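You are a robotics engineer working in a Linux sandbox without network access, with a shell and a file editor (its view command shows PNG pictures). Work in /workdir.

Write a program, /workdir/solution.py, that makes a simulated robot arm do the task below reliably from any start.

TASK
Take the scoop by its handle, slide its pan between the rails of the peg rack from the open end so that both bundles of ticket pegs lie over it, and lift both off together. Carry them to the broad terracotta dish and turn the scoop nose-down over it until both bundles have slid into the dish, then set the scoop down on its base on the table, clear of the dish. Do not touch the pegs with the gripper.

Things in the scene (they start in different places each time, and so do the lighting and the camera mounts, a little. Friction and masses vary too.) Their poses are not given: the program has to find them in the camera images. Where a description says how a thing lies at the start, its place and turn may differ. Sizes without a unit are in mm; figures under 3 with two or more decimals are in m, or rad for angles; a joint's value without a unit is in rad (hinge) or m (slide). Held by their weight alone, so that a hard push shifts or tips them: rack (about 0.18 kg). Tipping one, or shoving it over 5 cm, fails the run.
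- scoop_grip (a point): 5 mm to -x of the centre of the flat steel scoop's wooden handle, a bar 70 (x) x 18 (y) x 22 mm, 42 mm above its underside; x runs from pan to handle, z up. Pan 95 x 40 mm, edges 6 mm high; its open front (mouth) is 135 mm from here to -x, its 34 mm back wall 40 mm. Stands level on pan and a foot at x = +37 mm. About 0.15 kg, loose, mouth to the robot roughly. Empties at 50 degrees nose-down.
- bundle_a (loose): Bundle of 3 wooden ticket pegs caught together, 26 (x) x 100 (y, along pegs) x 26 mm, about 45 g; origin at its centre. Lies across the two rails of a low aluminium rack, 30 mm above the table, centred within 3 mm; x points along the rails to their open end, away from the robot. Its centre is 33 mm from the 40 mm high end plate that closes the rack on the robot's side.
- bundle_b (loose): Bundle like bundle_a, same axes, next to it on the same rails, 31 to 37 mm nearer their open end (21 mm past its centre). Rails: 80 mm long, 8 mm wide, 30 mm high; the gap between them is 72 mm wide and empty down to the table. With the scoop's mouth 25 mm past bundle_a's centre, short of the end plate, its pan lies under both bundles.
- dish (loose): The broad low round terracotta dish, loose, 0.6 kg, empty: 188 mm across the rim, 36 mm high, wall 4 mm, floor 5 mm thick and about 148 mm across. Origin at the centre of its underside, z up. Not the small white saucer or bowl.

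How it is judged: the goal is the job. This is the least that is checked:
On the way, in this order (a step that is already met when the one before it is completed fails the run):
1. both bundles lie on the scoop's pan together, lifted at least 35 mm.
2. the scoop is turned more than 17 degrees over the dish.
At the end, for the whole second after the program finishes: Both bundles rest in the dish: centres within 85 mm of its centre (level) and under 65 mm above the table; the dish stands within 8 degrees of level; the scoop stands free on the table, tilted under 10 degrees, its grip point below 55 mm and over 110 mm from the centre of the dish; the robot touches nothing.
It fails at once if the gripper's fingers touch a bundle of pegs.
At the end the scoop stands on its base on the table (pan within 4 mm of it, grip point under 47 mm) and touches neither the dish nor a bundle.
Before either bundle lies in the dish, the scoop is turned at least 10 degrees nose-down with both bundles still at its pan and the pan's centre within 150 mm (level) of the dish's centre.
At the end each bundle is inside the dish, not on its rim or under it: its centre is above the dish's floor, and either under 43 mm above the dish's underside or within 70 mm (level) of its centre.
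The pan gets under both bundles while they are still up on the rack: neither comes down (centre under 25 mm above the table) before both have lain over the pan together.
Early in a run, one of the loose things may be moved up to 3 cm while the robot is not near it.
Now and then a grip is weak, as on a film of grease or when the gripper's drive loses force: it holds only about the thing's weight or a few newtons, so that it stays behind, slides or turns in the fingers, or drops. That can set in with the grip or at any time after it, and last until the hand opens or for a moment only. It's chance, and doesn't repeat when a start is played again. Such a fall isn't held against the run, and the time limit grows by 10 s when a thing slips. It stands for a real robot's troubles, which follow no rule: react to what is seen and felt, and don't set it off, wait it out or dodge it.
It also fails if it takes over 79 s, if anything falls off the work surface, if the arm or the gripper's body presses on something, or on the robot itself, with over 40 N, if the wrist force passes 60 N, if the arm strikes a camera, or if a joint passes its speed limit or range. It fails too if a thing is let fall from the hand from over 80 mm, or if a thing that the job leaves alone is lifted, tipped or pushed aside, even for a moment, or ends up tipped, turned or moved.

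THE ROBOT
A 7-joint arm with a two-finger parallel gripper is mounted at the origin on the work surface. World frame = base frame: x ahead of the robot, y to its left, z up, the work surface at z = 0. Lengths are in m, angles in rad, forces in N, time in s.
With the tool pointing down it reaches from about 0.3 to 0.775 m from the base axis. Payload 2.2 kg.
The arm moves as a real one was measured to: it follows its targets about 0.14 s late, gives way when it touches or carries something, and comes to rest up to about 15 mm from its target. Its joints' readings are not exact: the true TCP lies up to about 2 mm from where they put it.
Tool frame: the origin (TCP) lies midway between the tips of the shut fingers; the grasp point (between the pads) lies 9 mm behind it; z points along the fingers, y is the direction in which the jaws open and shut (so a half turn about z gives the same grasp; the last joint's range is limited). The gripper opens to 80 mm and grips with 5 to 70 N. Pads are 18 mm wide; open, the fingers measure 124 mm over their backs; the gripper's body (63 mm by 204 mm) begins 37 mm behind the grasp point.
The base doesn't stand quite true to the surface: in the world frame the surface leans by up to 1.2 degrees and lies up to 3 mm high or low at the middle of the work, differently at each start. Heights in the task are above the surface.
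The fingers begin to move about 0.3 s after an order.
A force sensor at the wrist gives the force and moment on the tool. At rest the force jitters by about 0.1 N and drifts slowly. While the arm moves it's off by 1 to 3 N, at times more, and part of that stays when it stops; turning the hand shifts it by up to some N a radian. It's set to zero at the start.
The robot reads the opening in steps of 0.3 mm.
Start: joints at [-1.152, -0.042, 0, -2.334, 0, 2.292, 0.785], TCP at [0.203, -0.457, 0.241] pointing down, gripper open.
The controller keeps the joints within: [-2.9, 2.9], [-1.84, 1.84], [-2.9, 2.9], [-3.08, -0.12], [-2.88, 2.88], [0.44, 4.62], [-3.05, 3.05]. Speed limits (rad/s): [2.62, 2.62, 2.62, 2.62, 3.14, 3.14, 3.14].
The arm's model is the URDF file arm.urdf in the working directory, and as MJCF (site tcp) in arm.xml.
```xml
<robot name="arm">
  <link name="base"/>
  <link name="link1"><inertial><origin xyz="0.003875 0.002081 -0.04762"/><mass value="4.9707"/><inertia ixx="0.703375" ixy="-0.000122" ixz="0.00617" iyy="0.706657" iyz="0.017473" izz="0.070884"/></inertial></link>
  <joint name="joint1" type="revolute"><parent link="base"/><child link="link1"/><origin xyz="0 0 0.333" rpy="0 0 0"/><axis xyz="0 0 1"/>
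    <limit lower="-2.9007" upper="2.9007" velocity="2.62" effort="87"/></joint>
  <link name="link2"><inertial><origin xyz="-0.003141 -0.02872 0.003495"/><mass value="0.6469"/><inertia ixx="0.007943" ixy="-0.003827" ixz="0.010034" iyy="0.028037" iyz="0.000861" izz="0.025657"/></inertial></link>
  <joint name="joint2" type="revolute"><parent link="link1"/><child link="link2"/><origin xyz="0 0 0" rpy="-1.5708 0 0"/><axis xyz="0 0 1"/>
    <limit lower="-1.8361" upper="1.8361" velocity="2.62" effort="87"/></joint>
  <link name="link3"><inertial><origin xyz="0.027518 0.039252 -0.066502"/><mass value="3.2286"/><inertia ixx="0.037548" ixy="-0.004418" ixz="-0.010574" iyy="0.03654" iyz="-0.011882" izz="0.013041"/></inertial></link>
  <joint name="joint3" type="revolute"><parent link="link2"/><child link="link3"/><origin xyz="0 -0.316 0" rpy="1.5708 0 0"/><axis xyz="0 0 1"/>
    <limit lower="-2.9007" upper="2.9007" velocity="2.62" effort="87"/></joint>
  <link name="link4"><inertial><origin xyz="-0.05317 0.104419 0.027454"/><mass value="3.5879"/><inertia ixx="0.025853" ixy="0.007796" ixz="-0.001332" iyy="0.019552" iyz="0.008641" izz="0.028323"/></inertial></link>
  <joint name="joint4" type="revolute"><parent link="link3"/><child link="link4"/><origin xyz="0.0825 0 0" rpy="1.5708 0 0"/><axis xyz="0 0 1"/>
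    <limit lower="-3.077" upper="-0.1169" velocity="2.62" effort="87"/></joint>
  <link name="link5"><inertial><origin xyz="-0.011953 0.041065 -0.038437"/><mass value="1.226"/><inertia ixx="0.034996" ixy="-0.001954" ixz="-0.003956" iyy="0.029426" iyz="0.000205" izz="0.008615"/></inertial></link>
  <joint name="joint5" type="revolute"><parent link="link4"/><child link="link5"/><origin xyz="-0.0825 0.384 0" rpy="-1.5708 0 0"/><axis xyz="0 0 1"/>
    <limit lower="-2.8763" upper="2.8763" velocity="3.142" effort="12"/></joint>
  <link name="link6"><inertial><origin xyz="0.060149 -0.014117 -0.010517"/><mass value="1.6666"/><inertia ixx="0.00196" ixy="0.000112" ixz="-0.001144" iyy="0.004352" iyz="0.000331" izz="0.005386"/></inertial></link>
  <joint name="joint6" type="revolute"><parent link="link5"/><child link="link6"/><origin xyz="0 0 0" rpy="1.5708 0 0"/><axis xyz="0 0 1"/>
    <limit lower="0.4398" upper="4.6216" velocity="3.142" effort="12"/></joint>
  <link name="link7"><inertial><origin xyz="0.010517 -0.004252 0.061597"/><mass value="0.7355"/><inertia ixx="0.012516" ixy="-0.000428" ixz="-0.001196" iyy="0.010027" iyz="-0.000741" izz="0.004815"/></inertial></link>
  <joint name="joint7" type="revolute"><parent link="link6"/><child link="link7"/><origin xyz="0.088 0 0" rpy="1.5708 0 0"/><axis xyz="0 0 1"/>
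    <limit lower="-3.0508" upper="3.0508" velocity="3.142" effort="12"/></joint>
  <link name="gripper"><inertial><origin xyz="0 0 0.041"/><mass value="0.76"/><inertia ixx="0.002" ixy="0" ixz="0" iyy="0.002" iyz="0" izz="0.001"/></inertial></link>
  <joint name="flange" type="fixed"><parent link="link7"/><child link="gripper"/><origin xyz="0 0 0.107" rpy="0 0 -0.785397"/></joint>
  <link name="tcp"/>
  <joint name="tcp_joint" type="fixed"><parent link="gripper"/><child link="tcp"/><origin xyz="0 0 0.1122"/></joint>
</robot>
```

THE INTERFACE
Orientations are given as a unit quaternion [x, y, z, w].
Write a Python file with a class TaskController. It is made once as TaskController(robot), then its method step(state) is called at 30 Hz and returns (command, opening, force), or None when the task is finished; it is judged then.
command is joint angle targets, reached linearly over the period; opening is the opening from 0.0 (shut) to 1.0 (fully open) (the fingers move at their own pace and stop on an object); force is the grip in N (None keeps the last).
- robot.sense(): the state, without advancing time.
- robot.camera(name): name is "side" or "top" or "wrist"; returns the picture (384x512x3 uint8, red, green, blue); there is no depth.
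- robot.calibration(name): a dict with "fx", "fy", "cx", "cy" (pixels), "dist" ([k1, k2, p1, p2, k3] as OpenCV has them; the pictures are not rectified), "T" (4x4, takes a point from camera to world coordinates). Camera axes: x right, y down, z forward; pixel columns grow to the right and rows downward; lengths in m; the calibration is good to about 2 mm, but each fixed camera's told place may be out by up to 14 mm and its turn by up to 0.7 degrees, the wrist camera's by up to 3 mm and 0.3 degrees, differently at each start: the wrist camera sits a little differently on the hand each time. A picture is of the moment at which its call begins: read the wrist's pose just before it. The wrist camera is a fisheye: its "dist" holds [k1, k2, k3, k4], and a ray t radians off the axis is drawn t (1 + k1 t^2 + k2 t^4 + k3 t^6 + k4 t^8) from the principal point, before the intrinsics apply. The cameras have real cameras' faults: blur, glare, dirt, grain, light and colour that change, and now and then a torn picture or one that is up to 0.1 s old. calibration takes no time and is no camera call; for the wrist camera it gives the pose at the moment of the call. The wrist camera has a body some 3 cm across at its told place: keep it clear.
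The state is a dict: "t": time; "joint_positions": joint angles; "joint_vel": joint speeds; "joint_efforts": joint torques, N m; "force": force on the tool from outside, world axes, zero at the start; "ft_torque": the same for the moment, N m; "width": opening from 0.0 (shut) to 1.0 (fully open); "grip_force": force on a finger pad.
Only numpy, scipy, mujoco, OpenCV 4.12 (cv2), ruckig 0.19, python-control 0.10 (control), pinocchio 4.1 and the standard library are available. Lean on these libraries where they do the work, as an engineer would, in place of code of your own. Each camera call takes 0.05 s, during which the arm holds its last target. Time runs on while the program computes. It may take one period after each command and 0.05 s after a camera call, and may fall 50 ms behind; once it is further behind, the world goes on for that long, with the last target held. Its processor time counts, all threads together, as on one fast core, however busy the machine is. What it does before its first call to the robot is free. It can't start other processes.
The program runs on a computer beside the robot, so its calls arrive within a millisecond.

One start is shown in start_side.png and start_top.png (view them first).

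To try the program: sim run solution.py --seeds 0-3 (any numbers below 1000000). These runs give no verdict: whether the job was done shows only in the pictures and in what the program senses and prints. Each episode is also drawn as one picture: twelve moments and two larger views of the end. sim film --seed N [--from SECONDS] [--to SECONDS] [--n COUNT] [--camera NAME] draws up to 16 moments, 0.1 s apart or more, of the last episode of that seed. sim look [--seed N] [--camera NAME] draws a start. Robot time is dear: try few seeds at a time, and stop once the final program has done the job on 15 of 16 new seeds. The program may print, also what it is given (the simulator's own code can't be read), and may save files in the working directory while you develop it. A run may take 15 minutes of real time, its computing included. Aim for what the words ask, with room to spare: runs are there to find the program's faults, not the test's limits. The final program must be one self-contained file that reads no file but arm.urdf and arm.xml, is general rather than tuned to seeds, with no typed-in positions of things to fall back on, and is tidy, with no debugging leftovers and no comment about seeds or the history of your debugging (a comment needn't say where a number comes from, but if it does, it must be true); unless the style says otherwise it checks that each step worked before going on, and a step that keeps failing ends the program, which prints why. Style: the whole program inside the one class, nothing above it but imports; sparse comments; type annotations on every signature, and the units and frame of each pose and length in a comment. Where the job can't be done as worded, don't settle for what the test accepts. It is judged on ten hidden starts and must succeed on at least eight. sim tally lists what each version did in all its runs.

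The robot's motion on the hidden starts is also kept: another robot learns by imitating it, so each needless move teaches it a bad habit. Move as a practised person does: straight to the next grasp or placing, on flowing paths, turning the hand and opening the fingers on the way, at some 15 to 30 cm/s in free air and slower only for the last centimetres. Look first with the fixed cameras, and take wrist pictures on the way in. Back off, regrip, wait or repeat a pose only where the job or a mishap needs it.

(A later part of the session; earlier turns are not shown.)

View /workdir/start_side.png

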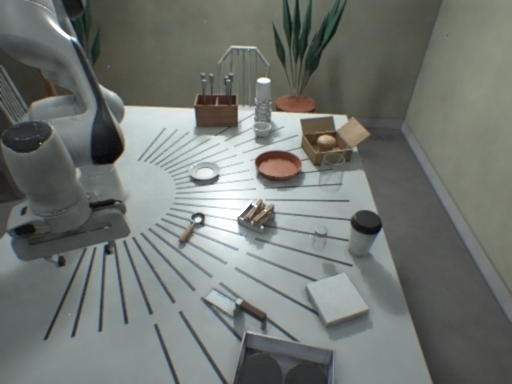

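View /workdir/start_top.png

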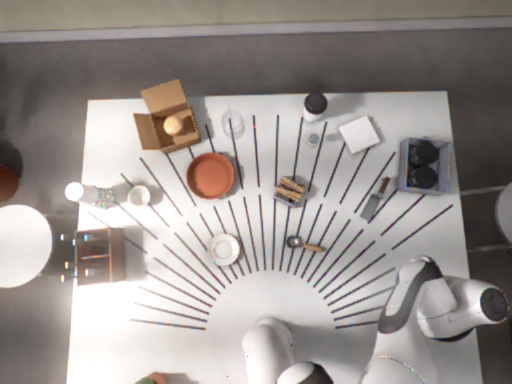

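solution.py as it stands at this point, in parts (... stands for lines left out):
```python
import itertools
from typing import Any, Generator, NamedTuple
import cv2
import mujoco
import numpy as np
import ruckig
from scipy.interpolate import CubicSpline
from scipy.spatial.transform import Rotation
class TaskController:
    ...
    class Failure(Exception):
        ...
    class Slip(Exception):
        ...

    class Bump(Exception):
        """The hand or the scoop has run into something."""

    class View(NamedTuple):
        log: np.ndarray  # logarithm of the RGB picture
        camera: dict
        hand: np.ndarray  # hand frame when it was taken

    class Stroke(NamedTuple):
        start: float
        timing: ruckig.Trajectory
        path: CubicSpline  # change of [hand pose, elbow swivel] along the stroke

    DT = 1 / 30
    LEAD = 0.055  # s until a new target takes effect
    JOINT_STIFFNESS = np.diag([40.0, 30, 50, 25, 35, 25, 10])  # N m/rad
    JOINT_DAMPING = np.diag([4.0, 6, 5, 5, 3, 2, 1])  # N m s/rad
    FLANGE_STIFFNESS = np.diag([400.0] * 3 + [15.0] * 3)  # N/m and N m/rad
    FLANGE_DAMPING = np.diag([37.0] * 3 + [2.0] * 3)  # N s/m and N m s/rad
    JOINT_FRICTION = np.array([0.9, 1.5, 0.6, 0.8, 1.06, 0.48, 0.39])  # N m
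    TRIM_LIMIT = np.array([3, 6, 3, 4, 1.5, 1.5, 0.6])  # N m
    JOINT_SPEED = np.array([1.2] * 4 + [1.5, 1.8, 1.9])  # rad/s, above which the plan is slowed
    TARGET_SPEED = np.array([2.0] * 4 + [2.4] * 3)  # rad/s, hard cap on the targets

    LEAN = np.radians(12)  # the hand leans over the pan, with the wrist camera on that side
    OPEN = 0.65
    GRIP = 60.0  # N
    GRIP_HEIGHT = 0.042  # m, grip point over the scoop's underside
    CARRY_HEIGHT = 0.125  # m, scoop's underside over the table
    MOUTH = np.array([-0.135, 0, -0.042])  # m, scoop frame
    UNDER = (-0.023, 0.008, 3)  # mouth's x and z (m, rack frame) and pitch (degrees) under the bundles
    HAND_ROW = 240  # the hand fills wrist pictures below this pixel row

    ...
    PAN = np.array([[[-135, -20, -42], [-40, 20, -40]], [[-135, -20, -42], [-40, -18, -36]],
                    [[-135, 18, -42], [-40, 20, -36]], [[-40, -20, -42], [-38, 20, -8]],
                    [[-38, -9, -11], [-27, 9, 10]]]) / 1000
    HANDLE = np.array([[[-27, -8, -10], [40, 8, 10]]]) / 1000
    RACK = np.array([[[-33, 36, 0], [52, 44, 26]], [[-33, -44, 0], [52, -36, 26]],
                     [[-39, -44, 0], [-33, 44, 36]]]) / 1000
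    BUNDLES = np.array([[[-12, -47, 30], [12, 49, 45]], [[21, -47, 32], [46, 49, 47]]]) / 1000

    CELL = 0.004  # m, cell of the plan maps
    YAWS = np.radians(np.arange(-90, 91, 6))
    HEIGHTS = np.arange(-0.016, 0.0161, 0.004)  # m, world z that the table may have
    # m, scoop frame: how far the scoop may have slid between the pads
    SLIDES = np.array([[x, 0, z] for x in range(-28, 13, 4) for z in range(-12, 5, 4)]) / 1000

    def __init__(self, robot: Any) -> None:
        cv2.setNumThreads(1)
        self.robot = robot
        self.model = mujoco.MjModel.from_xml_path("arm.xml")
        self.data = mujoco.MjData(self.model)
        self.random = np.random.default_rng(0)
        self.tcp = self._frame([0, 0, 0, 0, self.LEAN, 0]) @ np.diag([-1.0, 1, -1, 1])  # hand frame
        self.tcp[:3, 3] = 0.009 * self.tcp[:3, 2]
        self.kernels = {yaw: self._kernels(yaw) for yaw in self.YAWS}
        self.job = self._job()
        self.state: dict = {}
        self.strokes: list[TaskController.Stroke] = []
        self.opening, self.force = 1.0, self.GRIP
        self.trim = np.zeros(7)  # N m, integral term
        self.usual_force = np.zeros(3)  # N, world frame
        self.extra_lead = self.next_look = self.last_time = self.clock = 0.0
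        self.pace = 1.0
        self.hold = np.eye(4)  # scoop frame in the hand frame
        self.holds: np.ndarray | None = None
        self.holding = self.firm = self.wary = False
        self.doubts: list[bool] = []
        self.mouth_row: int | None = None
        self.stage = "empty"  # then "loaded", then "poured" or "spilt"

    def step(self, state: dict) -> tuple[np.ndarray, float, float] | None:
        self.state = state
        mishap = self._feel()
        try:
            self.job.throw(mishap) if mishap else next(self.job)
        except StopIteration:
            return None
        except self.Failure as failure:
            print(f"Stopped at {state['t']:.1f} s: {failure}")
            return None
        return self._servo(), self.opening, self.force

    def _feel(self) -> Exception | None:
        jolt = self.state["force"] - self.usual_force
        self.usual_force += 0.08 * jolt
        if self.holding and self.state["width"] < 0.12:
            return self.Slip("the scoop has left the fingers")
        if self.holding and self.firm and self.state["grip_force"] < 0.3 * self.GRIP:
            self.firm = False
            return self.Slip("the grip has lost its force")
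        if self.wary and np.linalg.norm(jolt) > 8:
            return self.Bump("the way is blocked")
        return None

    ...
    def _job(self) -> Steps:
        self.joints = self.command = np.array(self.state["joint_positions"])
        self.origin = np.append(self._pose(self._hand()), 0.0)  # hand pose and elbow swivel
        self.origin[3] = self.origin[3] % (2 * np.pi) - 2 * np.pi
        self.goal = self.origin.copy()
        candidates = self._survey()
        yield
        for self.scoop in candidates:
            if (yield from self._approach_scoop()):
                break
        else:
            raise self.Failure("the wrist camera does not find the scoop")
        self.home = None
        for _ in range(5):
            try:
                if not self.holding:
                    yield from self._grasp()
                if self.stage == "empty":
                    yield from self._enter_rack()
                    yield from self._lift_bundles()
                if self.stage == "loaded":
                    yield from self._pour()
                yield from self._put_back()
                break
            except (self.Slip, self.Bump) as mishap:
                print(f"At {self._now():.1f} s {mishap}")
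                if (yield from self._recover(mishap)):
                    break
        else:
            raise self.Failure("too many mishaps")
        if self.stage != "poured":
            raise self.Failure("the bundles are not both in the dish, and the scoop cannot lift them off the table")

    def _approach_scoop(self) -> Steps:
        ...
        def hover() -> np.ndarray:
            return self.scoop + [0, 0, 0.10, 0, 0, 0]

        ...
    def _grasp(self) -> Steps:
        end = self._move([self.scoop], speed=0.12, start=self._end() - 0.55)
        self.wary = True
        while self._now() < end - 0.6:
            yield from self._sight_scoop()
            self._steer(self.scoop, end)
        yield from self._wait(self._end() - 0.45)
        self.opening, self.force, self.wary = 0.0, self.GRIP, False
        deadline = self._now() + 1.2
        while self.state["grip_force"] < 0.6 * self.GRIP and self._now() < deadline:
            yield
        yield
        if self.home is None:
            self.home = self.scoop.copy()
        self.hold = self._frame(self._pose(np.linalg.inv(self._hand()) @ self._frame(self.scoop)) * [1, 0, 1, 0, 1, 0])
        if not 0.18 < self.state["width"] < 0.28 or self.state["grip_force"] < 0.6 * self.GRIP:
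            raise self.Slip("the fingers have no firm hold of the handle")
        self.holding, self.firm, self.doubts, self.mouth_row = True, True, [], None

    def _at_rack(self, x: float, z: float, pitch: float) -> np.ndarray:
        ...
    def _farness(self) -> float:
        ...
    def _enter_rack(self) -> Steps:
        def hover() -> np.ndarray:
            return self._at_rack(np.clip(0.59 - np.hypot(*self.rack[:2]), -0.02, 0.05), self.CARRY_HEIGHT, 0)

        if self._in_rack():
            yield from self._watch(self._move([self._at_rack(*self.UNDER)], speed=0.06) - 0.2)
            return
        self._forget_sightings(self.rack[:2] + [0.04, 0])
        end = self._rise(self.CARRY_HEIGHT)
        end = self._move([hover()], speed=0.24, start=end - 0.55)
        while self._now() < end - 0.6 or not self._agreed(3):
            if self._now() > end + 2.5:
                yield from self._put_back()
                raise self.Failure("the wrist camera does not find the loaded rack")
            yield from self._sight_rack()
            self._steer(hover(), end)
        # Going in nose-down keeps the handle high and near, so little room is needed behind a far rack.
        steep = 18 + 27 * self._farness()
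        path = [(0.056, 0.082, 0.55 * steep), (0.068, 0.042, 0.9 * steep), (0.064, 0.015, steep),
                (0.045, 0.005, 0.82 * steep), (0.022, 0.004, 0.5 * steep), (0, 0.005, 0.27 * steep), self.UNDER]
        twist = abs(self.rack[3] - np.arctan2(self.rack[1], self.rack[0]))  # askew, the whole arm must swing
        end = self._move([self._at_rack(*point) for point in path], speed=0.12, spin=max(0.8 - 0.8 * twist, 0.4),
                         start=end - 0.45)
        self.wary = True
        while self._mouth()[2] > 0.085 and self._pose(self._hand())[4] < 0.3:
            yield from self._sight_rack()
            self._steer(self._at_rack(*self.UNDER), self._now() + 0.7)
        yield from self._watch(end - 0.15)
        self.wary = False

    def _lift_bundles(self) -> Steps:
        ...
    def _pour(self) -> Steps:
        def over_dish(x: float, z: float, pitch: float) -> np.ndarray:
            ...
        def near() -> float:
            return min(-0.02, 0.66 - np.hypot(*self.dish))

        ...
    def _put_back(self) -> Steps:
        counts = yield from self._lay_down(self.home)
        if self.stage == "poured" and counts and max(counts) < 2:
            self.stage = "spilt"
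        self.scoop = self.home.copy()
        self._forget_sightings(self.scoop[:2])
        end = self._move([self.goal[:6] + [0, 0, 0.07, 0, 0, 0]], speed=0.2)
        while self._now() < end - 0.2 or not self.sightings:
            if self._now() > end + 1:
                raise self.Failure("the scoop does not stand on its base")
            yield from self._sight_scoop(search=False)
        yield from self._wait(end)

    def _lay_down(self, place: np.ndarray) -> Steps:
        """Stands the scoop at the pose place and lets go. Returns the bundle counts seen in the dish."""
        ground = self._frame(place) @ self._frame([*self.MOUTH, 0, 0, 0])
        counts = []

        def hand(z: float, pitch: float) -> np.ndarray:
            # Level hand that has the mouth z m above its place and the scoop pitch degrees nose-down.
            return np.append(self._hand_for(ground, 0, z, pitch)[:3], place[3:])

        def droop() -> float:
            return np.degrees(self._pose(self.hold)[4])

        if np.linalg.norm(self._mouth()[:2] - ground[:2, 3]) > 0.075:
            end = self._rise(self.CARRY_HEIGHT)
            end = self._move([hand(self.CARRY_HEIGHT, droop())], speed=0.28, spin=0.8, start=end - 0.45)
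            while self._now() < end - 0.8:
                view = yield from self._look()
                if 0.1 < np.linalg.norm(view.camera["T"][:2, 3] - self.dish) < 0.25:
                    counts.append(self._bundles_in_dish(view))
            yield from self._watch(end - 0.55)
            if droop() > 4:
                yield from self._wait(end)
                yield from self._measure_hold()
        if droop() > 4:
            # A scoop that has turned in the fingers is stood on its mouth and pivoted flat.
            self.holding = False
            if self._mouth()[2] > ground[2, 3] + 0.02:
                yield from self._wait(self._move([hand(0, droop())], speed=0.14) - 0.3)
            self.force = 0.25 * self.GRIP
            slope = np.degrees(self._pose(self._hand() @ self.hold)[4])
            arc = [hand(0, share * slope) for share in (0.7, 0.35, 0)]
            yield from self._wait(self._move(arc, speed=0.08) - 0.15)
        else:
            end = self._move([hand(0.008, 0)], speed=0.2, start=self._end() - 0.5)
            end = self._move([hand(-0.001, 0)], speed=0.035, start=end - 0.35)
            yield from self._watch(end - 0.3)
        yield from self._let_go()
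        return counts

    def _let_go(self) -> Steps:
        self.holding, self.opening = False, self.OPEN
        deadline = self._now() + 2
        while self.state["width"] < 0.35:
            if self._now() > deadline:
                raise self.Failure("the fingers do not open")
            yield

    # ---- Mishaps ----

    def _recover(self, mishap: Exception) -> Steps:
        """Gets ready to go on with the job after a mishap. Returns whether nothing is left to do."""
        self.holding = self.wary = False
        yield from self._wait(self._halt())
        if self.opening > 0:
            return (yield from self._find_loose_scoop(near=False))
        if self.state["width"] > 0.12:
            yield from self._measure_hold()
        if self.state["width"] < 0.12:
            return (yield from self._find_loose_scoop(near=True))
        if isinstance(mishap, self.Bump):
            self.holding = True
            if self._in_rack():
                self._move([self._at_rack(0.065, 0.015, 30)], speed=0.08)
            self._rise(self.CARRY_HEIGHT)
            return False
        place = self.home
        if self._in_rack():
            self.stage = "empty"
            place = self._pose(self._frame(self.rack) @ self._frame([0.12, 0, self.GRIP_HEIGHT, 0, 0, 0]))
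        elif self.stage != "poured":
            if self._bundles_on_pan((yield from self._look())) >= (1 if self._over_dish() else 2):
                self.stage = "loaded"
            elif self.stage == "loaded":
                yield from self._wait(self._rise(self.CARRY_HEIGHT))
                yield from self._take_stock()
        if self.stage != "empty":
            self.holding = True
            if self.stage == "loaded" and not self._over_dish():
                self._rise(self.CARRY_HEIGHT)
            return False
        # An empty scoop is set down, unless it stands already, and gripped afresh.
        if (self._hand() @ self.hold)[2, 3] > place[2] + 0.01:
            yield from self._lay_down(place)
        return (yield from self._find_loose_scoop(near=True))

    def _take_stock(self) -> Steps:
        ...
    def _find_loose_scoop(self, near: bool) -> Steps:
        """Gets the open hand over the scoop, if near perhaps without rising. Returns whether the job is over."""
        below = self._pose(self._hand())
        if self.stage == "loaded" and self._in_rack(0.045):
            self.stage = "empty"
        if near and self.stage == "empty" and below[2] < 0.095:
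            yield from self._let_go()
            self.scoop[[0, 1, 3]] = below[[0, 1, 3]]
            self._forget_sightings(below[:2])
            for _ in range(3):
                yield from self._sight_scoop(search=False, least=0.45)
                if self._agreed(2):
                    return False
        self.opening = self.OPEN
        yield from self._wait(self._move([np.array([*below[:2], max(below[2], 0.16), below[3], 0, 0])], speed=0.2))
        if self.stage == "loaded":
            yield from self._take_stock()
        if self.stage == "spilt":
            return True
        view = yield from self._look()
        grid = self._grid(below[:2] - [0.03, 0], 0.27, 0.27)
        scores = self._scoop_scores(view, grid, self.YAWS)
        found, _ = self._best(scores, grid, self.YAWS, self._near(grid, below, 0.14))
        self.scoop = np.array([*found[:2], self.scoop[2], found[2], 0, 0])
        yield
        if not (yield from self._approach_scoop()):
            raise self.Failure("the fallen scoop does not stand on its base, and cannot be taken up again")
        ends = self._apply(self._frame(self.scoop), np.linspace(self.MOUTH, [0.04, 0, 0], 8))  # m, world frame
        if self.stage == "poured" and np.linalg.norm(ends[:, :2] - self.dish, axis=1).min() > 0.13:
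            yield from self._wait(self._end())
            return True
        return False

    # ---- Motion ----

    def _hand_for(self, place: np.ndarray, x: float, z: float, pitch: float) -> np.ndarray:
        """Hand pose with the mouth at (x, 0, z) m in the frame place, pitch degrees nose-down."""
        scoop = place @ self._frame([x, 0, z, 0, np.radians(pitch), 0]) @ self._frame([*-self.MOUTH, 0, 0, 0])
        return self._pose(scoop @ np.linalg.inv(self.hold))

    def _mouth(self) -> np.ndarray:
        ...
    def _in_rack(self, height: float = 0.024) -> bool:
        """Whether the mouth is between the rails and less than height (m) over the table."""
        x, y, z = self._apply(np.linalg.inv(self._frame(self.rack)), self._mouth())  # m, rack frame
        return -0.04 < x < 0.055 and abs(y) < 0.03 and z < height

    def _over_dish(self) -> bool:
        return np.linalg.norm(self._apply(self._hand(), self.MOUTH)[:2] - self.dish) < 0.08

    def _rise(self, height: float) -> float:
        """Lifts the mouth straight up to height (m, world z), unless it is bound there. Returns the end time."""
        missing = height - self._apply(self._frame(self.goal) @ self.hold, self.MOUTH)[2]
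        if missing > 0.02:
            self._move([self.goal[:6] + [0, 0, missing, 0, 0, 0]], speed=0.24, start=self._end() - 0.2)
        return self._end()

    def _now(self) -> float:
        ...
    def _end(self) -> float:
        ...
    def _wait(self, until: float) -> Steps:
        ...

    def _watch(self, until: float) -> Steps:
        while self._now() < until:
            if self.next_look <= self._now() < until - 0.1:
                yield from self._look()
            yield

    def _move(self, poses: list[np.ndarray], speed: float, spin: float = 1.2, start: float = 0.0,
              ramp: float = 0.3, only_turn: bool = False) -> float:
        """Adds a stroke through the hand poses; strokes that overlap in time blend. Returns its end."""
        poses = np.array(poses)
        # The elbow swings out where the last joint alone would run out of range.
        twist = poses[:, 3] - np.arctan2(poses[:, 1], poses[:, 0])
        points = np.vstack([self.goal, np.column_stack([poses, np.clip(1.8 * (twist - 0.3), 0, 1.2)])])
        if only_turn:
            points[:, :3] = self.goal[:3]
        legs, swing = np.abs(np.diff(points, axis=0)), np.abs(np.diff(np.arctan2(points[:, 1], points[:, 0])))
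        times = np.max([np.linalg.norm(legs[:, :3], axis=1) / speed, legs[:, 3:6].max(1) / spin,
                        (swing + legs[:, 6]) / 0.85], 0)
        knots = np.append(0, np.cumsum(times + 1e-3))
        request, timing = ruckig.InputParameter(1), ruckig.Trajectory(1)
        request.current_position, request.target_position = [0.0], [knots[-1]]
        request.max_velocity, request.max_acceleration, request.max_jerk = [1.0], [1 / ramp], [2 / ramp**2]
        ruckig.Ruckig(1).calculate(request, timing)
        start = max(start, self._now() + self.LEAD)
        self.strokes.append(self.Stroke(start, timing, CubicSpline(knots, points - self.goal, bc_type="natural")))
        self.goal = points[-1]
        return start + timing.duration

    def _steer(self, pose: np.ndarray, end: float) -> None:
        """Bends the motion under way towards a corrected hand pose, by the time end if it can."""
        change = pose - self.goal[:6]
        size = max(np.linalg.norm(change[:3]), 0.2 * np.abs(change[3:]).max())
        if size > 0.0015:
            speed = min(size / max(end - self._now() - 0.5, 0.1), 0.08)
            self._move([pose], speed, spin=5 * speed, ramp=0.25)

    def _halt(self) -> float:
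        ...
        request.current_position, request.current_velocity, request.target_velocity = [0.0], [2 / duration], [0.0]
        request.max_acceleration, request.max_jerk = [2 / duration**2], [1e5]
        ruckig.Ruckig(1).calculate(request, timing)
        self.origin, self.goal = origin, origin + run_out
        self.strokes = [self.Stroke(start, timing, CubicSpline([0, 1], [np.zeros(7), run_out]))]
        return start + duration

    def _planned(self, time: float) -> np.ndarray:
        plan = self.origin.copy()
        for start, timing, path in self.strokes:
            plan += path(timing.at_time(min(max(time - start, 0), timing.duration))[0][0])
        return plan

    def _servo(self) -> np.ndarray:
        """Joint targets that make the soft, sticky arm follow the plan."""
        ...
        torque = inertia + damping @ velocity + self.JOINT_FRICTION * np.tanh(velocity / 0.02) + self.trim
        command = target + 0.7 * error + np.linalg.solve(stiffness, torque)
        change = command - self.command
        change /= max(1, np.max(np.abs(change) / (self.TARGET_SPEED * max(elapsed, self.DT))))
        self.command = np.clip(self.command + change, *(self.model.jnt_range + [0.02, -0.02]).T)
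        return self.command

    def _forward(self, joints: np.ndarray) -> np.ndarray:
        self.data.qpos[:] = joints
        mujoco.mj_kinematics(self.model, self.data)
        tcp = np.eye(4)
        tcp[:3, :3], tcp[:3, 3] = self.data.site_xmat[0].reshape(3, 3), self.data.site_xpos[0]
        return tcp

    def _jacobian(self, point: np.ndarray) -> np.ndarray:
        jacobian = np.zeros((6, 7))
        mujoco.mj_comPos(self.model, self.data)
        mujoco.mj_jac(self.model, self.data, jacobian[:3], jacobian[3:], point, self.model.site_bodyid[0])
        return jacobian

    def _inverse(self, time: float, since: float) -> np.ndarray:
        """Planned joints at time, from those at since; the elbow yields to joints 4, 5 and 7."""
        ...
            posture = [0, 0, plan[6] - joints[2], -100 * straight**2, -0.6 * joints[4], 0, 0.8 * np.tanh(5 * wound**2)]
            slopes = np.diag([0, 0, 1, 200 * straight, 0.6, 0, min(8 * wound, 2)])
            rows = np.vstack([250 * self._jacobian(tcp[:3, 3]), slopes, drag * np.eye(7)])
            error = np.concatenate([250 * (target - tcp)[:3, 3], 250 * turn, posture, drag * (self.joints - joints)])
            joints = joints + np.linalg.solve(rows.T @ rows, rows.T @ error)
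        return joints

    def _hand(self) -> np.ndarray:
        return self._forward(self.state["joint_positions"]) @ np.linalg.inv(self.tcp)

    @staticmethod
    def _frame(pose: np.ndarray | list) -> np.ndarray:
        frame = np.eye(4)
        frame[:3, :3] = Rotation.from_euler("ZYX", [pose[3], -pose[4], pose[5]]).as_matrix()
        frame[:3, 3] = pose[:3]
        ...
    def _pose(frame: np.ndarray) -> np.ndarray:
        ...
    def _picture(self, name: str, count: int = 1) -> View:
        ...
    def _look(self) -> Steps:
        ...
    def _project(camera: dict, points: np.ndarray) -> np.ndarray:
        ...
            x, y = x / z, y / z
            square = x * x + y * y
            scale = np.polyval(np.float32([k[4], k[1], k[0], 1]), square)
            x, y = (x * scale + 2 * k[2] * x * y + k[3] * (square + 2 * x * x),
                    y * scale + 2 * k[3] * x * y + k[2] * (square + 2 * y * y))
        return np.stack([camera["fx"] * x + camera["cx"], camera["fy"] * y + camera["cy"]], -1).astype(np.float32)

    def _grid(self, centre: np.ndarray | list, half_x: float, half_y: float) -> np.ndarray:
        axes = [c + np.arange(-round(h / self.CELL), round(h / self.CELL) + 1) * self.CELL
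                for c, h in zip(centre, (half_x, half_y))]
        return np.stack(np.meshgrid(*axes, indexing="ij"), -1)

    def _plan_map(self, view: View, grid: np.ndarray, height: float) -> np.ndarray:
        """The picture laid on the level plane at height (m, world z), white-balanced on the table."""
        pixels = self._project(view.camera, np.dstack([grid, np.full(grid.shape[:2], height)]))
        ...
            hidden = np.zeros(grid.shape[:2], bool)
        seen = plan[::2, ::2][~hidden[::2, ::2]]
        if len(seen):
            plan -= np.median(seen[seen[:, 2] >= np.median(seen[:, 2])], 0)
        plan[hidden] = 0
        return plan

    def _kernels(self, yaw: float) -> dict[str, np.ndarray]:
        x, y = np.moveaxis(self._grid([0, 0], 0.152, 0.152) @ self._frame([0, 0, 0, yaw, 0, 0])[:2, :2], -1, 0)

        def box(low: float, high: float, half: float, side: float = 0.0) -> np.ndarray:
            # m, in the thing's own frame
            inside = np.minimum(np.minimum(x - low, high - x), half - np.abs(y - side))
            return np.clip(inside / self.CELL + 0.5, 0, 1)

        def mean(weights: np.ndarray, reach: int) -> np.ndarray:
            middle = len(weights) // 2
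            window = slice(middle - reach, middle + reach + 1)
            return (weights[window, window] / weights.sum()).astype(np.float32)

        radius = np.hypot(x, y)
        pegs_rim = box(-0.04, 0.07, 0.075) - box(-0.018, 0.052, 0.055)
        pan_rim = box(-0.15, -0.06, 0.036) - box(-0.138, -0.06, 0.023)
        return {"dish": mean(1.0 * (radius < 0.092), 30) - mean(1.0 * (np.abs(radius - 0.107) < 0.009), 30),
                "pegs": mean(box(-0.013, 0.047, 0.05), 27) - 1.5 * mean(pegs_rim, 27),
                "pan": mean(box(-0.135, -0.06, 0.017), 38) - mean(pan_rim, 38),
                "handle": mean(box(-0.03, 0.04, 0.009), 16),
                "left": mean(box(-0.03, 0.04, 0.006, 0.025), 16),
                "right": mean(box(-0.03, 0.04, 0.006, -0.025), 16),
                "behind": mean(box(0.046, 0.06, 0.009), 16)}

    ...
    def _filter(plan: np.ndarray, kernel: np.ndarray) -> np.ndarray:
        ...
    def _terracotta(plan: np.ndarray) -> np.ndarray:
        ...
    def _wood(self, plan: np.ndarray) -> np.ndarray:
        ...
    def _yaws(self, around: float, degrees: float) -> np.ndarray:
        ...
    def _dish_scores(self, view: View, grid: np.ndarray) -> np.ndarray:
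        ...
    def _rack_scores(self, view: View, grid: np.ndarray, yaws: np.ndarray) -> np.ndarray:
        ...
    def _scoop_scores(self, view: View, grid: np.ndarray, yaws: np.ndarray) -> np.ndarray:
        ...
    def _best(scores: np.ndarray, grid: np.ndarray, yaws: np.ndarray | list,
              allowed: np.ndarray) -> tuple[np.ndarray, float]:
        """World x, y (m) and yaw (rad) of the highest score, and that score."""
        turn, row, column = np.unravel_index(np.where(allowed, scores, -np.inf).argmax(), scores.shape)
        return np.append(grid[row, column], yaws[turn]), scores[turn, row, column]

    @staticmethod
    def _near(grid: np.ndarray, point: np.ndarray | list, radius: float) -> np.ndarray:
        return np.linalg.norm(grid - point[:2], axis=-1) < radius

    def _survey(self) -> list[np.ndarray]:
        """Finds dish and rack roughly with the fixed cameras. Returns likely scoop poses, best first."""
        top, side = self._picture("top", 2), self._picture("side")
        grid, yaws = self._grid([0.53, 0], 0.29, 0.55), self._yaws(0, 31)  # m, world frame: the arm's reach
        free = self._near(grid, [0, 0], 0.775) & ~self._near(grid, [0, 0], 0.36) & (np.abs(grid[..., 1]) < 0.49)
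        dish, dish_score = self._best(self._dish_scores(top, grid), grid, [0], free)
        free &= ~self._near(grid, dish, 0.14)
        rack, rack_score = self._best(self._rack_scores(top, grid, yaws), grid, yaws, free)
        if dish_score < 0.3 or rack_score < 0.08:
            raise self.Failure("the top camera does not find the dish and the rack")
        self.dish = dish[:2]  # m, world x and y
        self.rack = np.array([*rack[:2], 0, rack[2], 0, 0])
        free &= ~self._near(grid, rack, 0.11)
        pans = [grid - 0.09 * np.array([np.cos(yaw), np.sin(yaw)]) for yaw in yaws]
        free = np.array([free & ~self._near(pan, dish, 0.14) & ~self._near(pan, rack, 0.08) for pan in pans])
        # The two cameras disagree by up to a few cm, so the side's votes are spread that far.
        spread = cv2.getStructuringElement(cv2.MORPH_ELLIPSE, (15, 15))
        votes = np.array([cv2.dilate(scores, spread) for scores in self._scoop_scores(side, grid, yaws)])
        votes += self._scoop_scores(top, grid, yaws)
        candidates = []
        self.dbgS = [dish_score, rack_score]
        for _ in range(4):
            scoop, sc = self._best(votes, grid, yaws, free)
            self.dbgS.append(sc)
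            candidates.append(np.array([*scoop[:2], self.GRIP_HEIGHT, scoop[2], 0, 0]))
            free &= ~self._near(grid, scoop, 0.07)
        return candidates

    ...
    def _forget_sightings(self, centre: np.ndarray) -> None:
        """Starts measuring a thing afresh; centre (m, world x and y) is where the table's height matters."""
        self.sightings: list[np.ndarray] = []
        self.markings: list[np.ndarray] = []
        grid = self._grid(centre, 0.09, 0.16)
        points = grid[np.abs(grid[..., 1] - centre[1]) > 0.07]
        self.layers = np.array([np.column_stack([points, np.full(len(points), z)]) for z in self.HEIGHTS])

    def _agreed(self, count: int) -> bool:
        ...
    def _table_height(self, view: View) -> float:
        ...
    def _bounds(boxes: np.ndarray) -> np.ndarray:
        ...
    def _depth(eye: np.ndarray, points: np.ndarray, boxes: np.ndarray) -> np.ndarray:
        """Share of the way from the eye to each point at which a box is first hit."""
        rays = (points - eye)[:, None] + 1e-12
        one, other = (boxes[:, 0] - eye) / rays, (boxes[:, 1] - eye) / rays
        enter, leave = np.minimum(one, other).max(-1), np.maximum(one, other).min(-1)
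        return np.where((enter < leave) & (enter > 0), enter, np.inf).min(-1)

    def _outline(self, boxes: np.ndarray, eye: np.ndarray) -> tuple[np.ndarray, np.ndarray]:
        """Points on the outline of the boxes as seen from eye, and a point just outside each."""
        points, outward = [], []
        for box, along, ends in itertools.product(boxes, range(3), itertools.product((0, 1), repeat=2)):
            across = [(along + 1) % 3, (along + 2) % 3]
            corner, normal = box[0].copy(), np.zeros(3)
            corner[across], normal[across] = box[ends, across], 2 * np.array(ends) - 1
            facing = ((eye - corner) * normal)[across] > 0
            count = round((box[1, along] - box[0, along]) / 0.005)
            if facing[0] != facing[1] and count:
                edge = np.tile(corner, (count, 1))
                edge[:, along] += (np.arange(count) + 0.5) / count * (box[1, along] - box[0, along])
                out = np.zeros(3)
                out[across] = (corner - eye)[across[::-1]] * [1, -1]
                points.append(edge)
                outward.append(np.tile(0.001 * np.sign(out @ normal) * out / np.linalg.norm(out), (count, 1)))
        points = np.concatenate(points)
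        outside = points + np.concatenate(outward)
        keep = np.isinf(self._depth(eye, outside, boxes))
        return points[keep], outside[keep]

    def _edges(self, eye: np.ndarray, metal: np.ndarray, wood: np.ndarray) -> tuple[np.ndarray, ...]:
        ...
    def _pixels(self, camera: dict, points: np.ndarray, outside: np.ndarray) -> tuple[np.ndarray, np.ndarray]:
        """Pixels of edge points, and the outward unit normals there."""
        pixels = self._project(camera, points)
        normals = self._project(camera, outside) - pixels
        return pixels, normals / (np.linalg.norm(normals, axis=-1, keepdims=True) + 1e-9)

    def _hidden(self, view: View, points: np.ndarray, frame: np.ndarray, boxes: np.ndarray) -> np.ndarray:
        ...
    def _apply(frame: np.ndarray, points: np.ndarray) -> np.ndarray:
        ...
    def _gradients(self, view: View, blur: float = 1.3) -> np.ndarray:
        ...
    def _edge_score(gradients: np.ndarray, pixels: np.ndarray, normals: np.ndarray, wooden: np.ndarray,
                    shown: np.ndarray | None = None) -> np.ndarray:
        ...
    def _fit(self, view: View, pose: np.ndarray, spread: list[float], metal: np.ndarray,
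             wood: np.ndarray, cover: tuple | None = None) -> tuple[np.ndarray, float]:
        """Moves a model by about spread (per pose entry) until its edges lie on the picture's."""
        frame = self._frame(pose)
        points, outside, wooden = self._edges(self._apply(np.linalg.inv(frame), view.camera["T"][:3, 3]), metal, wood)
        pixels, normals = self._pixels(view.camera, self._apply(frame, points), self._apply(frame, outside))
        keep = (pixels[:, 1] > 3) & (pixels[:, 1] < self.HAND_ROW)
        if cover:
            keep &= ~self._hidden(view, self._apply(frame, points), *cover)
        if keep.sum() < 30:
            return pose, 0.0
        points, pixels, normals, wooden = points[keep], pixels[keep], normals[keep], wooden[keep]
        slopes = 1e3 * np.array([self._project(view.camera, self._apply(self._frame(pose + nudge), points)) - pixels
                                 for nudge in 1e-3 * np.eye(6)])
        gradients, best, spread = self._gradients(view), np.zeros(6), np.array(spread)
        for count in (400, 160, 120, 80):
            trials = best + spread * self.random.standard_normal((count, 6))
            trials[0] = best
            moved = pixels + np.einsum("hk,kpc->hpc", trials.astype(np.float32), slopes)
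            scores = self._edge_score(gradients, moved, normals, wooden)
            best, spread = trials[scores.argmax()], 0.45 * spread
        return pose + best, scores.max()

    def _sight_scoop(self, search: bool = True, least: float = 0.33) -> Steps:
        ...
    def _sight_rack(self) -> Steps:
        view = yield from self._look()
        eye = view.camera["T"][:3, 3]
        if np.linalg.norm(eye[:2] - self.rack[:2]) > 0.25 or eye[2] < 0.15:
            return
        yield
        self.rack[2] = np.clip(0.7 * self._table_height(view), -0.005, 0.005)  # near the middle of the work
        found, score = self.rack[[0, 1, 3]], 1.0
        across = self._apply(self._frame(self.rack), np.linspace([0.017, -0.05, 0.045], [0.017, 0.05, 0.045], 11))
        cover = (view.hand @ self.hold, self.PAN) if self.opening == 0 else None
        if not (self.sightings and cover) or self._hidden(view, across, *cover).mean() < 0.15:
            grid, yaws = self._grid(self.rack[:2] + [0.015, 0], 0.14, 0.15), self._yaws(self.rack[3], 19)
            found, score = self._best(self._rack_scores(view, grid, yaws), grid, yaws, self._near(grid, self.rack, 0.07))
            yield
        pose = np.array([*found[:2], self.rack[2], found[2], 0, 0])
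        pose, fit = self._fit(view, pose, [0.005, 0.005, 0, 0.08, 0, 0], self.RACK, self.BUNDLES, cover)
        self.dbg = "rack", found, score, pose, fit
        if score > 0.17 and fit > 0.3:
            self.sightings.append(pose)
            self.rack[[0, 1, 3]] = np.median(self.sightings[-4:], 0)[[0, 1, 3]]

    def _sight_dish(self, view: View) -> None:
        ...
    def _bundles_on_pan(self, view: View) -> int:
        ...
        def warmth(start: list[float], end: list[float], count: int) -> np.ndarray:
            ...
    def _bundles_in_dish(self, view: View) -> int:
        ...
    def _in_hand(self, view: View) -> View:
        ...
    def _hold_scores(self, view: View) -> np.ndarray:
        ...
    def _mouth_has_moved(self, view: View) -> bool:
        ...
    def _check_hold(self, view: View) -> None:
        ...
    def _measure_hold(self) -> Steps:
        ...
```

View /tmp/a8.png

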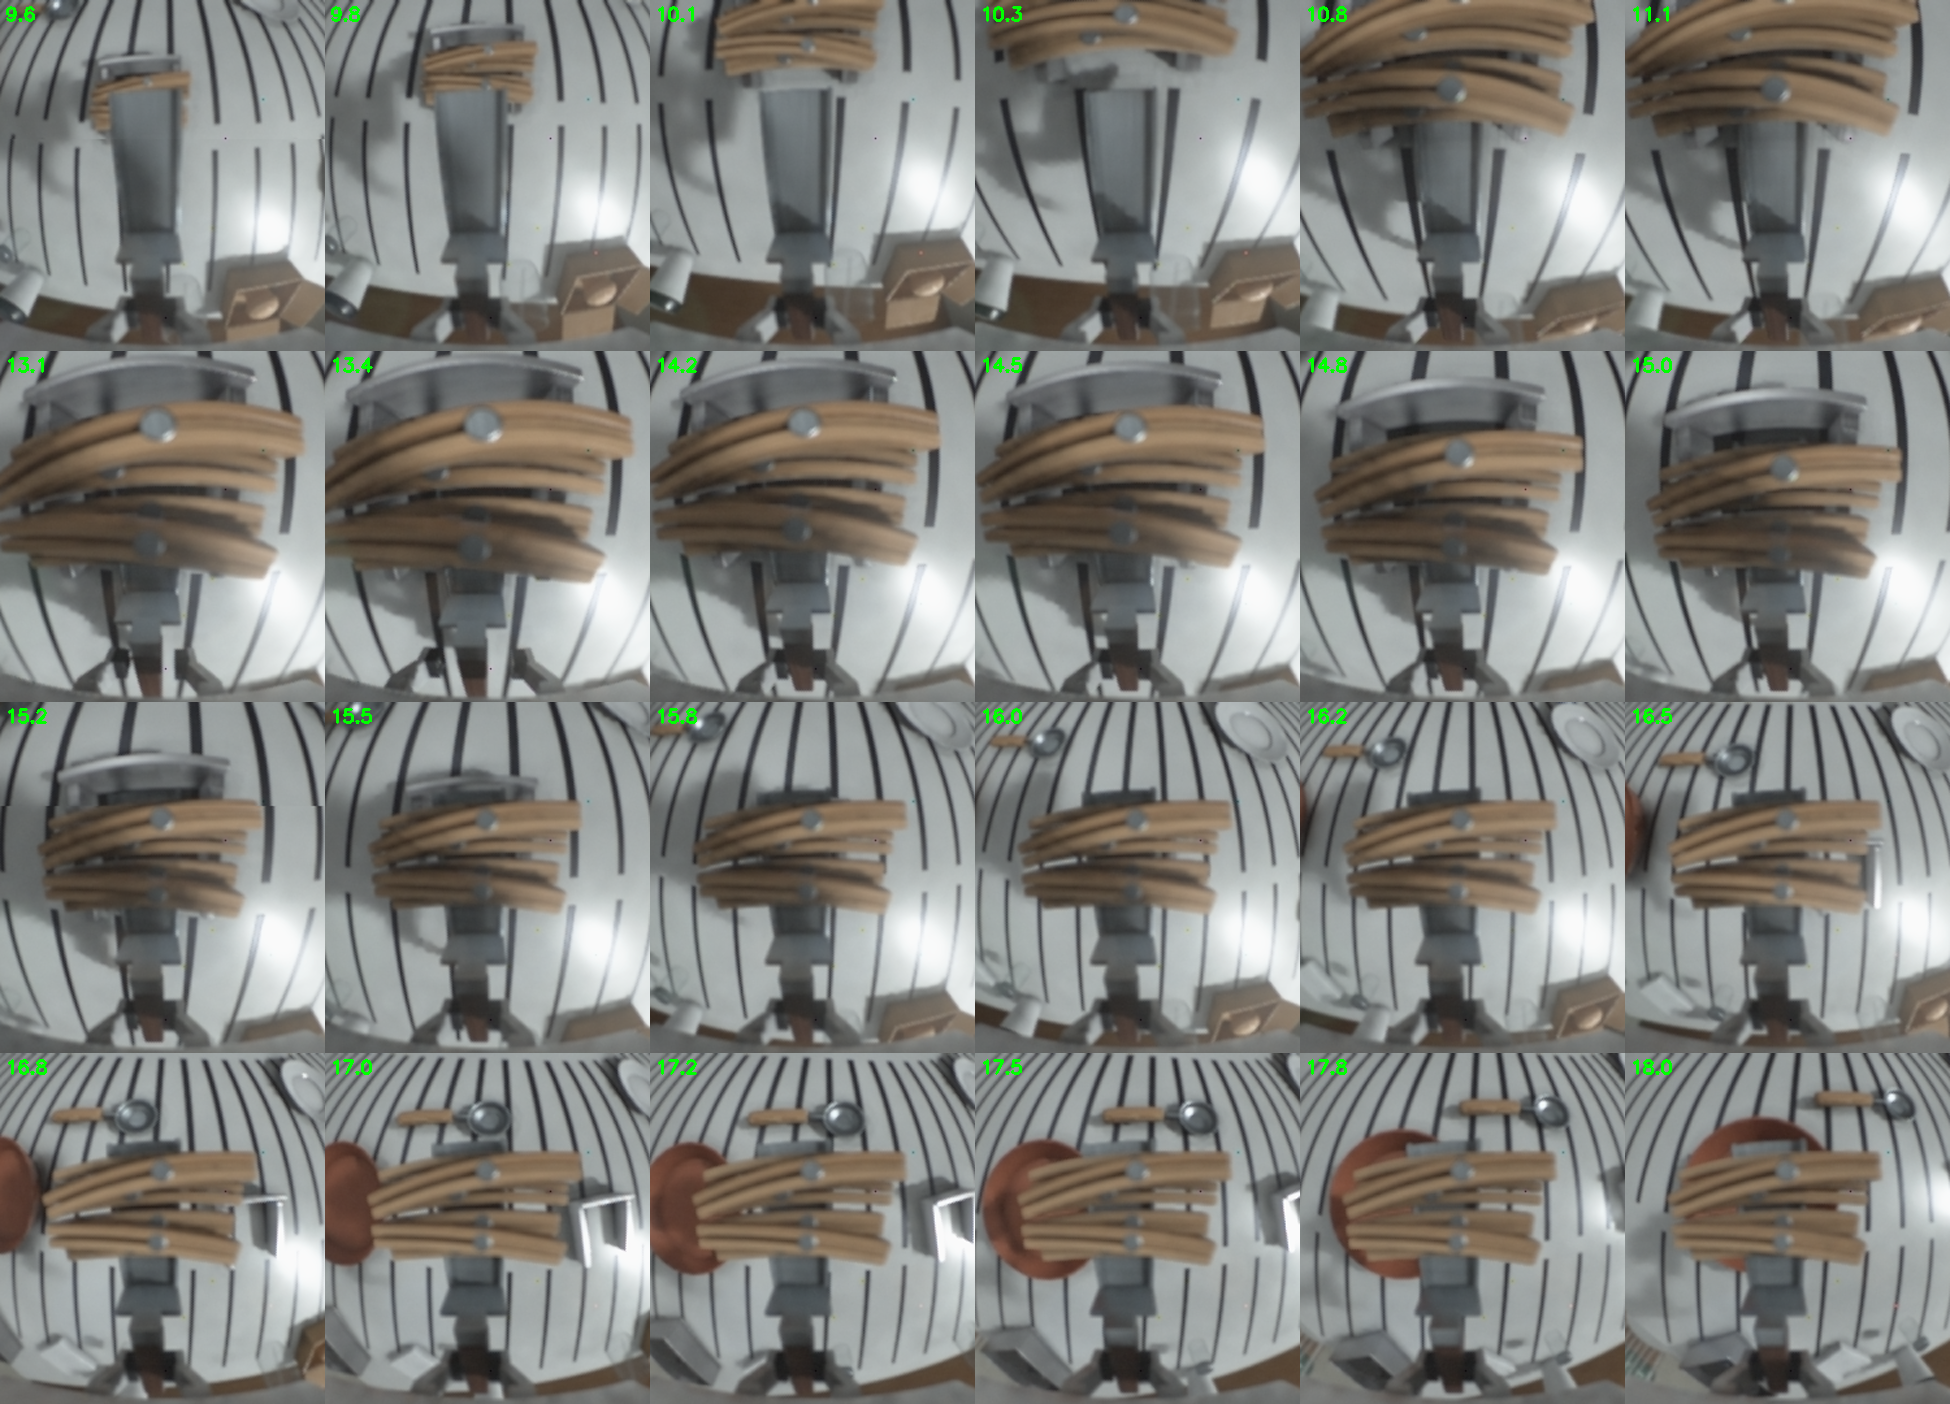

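```bash
cd /workdir && sed -i 's/np.linalg.norm(jolt) > 8:/np.linalg.norm(jolt) > 10:/' solution.py && cp solution.py soldbg.py && python - <<'E'
import re
s=open('/workdir/solution.py').read()
s=''.join(l for l in s.splitlines(True) if 'self.dbg' not in l)
def rep(a,b):
    global s
    assert s.count(a)==1,a
    s=s.replace(a,b)
rep("scoop, sc = self._best","scoop, _ = self._best")
rep('''        self.job = self._job()
        self.state: dict = {}
        self.strokes: list[TaskController.Stroke] = []
        self.opening, self.force = 1.0, self.GRIP
        self.trim = np.zeros(7)  # N m, integral term
        self.usual_force = np.zeros(3)  # N, world frame
        self.extra_lead = self.next_look = self.last_time = self.clock = 0.0
        self.pace = 1.0
        self.hold = np.eye(4)  # scoop frame in the hand frame
        self.holds: np.ndarray | None = None
        self.holding = self.firm = self.wary = False
        self.doubts: list[bool] = []
        self.mouth_row: int | None = None
        self.stage = "empty"  # then "loaded", then "poured" or "spilt"
''','''        self.job = self._job()
        self.stage = "empty"  # then "loaded", then "poured" or "spilt"
        self.state: dict = {}

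        self.scoop = self.rack = self.home = None  # poses, m and rad, world frame; home is the scoop's place
        self.dish = None  # m, world x and y of its centre
        self.sightings: list[np.ndarray] = []  # m and rad, world frame: of the thing being approached
        self.markings: list[np.ndarray] = []
        self.layers = None  # m, world frame: table points at each of HEIGHTS

        self.origin = self.goal = None  # hand pose and elbow swivel, m and rad, world frame
        self.joints = self.command = None  # rad, planned and sent
        self.strokes: list[TaskController.Stroke] = []
        self.trim = np.zeros(7)  # N m, integral term
        self.extra_lead = self.next_look = self.last_time = self.clock = 0.0  # s
        self.pace = 1.0

        self.opening, self.force = 1.0, self.GRIP
        self.usual_force = np.zeros(3)  # N, world frame
        self.holding = self.firm = self.wary = False
        self.hold = np.eye(4)  # m, the scoop's frame in the hand frame
        self.holds = self.hold_edges = None  # other possible holds, and their outlines in pixels
        self.doubts: list[bool] = []
        self.mouth_row: int | None = None
''')
rep("        self.home = None\n        for _ in range(5)","        for _ in range(5)")
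rep('''        self.sightings: list[np.ndarray] = []
        self.markings: list[np.ndarray] = []
        grid''','''        self.sightings, self.markings = [], []
        grid''')
rep("self.origin = np.append(self._pose(self._hand()), 0.0)  # hand pose and elbow swivel","self.origin = np.append(self._pose(self._hand()), 0.0)")
rep("self.dish = dish[:2]  # m, world x and y","self.dish = dish[:2]")
rep("            self.job.throw(mishap) if mishap else next(self.job)\n","            if mishap:\n                self.job.throw(mishap)\n            else:\n                next(self.job)\n")
rep("self.tcp = self._frame([0, 0, 0, 0, self.LEAN, 0]) @ np.diag([-1.0, 1, -1, 1])  # hand frame","self.tcp = self._frame([0, 0, 0, 0, self.LEAN, 0]) @ np.diag([-1.0, 1, -1, 1])  # m, hand frame")
rep("hand: np.ndarray  # hand frame when it was taken","hand: np.ndarray  # m, world frame: the hand's frame when it was taken")
rep("start: float\n        timing","start: float  # s\n        timing")
rep("# change of [hand pose, elbow swivel] along the stroke","# m and rad, world frame: change of hand pose and elbow swivel")
rep("DT = 1 / 30","DT = 1 / 30  # s")
rep("LEAN = np.radians(12)  # the hand","LEAN = np.radians(12)  # rad; the hand")
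rep("    OPEN = 0.65\n","    OPEN = 0.65  # share of the full opening\n")
rep("YAWS = np.radians(np.arange(-90, 91, 6))","YAWS = np.radians(np.arange(-90, 91, 6))  # rad, world frame")
rep('''            return self.scoop + [0, 0, 0.10, 0, 0, 0]''','''            return self.scoop + [0, 0, 0.10, 0, 0, 0]  # m and rad, world frame''')
rep('''        self.hold = self._frame(self._pose(np.linalg.inv(self._hand()) @ self._frame(self.scoop)) * [1, 0, 1, 0, 1, 0])
''','''        # The pads centre the handle, so only x, z and pitch (m and rad, hand frame) can be off.
        self.hold = self._frame(self._pose(np.linalg.inv(self._hand()) @ self._frame(self.scoop)) * [1, 0, 1, 0, 1, 0])
''')
rep('''        steep = 18 + 27 * self._farness()
''','''        steep = 18 + 27 * self._farness()
        # The mouth's x and z (m, rack frame) and the pitch (degrees).
''')
rep('''            return min(-0.02, 0.66 - np.hypot(*self.dish))''','''            return min(-0.02, 0.66 - np.hypot(*self.dish))  # m, an x for over_dish that is within reach''')
rep('''"""Stands the scoop at the pose place and lets go. Returns the bundle counts seen in the dish."""''','''"""Stands the scoop at place (m and rad, world frame). Returns the bundle counts seen in the dish."""''')
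rep("        place = self.home\n","        place = self.home  # m and rad, world frame\n")
rep("        below = self._pose(self._hand())\n","        below = self._pose(self._hand())  # m and rad, world frame\n")
rep('''"""Adds a stroke through the hand poses; strokes that overlap in time blend. Returns its end."""''','''"""Adds a stroke through hand poses (m and rad, world frame) at speed m/s and spin rad/s at most.

        Strokes that overlap in time blend. Returns the time at which this one ends.
        """''')
rep('''"""Bends the motion under way towards a corrected hand pose, by the time end if it can."""''','''"""Bends the motion towards a corrected hand pose (m and rad, world frame), by the time end if it can."""''')
rep('''    def _planned(self, time: float) -> np.ndarray:
''','''    def _planned(self, time: float) -> np.ndarray:
        """Hand pose and elbow swivel in m and rad, world frame."""
''')
rep('''    def _forward(self, joints: np.ndarray) -> np.ndarray:
''','''    def _forward(self, joints: np.ndarray) -> np.ndarray:
        """The tool's frame in m, world frame."""
''')
rep('''    def _jacobian(self, point: np.ndarray) -> np.ndarray:
''','''    def _jacobian(self, point: np.ndarray) -> np.ndarray:
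        """For a point on the hand (m, world frame), at the joints last given to _forward."""
''')
rep('''    def _hand(self) -> np.ndarray:
''','''    def _hand(self) -> np.ndarray:
        """The hand's measured frame in m, world frame."""
''')
rep('''half_x: float, half_y: float) -> np.ndarray:
''','''half_x: float, half_y: float) -> np.ndarray:
        """Cell centres of a plan map; all in m, world x and y."""
''')
rep('''    def _kernels(self, yaw: float) -> dict[str, np.ndarray]:
''','''    def _kernels(self, yaw: float) -> dict[str, np.ndarray]:
        """Plan-map templates of the things turned by yaw; sizes in m, each in its thing's frame."""
''')
rep("            # m, in the thing's own frame\n","")
rep('''point: np.ndarray | list, radius: float) -> np.ndarray:
''','''point: np.ndarray | list, radius: float) -> np.ndarray:
        """Cells within radius (m) of the point (m, world x and y)."""
''')
rep('''"""Finds dish and rack roughly with the fixed cameras. Returns likely scoop poses, best first."""''','''"""Finds dish and rack with the fixed cameras. Returns likely scoop poses (m and rad, world frame)."""''')
rep('''"""Share of the way from the eye to each point at which a box is first hit."""''','''"""Share of the way from the eye to each point (m, the boxes' frame) at which a box is first hit."""''')
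rep('''"""Points on the outline of the boxes as seen from eye, and a point just outside each."""''','''"""Points on the boxes' outline as seen from eye, and a point just outside each; m, the boxes' frame."""''')
rep('''"""Pixels of edge points, and the outward unit normals there."""''','''"""Pixels of edge points (m, the frame the camera is placed in), and the outward unit normals there."""''')
rep('''"""Moves a model by about spread (per pose entry) until its edges lie on the picture's."""''','''"""Moves a pose by about spread (m and rad, the frame the camera is placed in) until the edges match."""''')
rep('''            found, score = self._best(self._rack_scores(view, grid, yaws), grid, yaws, self._near(grid, self.rack, 0.07))
''','''            scores = self._rack_scores(view, grid, yaws)
            found, score = self._best(scores, grid, yaws, self._near(grid, self.rack, 0.07))
''')
rep('''                if 0.1 < np.linalg.norm(view.camera["T"][:2, 3] - self.dish) < 0.25:''','''                if self.stage == "poured" and 0.1 < np.linalg.norm(view.camera["T"][:2, 3] - self.dish) < 0.25:''')
rep('''        if self.stage == "poured" and counts and max(counts) < 2:''','''        if counts and max(counts) < 2:''')
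# move the pose helpers ahead of the mishap section
i=s.index("    def _hand_for("); j=s.index("    def _rise(")
helpers=s[i:j]; s=s[:i]+s[j:]
rep("    # ---- Mishaps ----\n",helpers+"    # ---- Mishaps ----\n")
i=s.index("    def _rise("); j=s.index("    def _now(")
rise=s[i:j]; s=s[:i]+s[j:]
rep("    def _steer(",rise+"    def _steer(")
open('/workdir/solution.py','w').write(s)
E
awk 'length>120{print FILENAME": "FNR": "length}' solution.py; python -m pyflakes solution.py 2>&1 | head; python - <<'E'
import ast
t=ast.parse(open('/workdir/solution.py').read())
for n in ast.walk(t):
    if isinstance(n,ast.FunctionDef):
        if n.returns is None or any(a.annotation is None and a.arg!='self' for a in n.args.args): print(n.name)
    if isinstance(n,ast.Lambda): print('lambda',n.lineno)
print([type(n).__name__ for n in t.body])
E
wc -l solution.py; sim run solution.py --seeds 100-103
```

```text
['Import', 'ImportFrom', 'Import', 'Import', 'Import', 'Import', 'ImportFrom', 'ImportFrom', 'ClassDef']
1009 solution.py
seed 100: ran (19.3 s, 0.4 s of it while the program computed)
  peaks (forces smoothed over 0.04 s; joint_speed as a share of its limit): {'wrist_N': 3.79, 'joint_speed': 0.58}
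seed 101: ran (20.57 s, 0.35 s of it while the program computed)
  peaks (forces smoothed over 0.04 s; joint_speed as a share of its limit): {'wrist_N': 3.3, 'joint_speed': 0.63}
seed 102: ran (19.88 s, 0.35 s of it while the program computed)
  peaks (forces smoothed over 0.04 s; joint_speed as a share of its limit): {'wrist_N': 3.08, 'joint_speed': 0.6}
seed 103: ran (20.67 s, 0.33 s of it while the program computed)
  peaks (forces smoothed over 0.04 s; joint_speed as a share of its limit): {'wrist_N': 3.15, 'joint_speed': 0.54}
seed 100 drawn, picture: /workdir/pics/film_48_100.png
seed 101 drawn, picture: /workdir/pics/film_48_101.png
seed 102 drawn, picture: /workdir/pics/film_48_102.png
seed 103 drawn, picture: /workdir/pics/film_48_103.png
4 run
```

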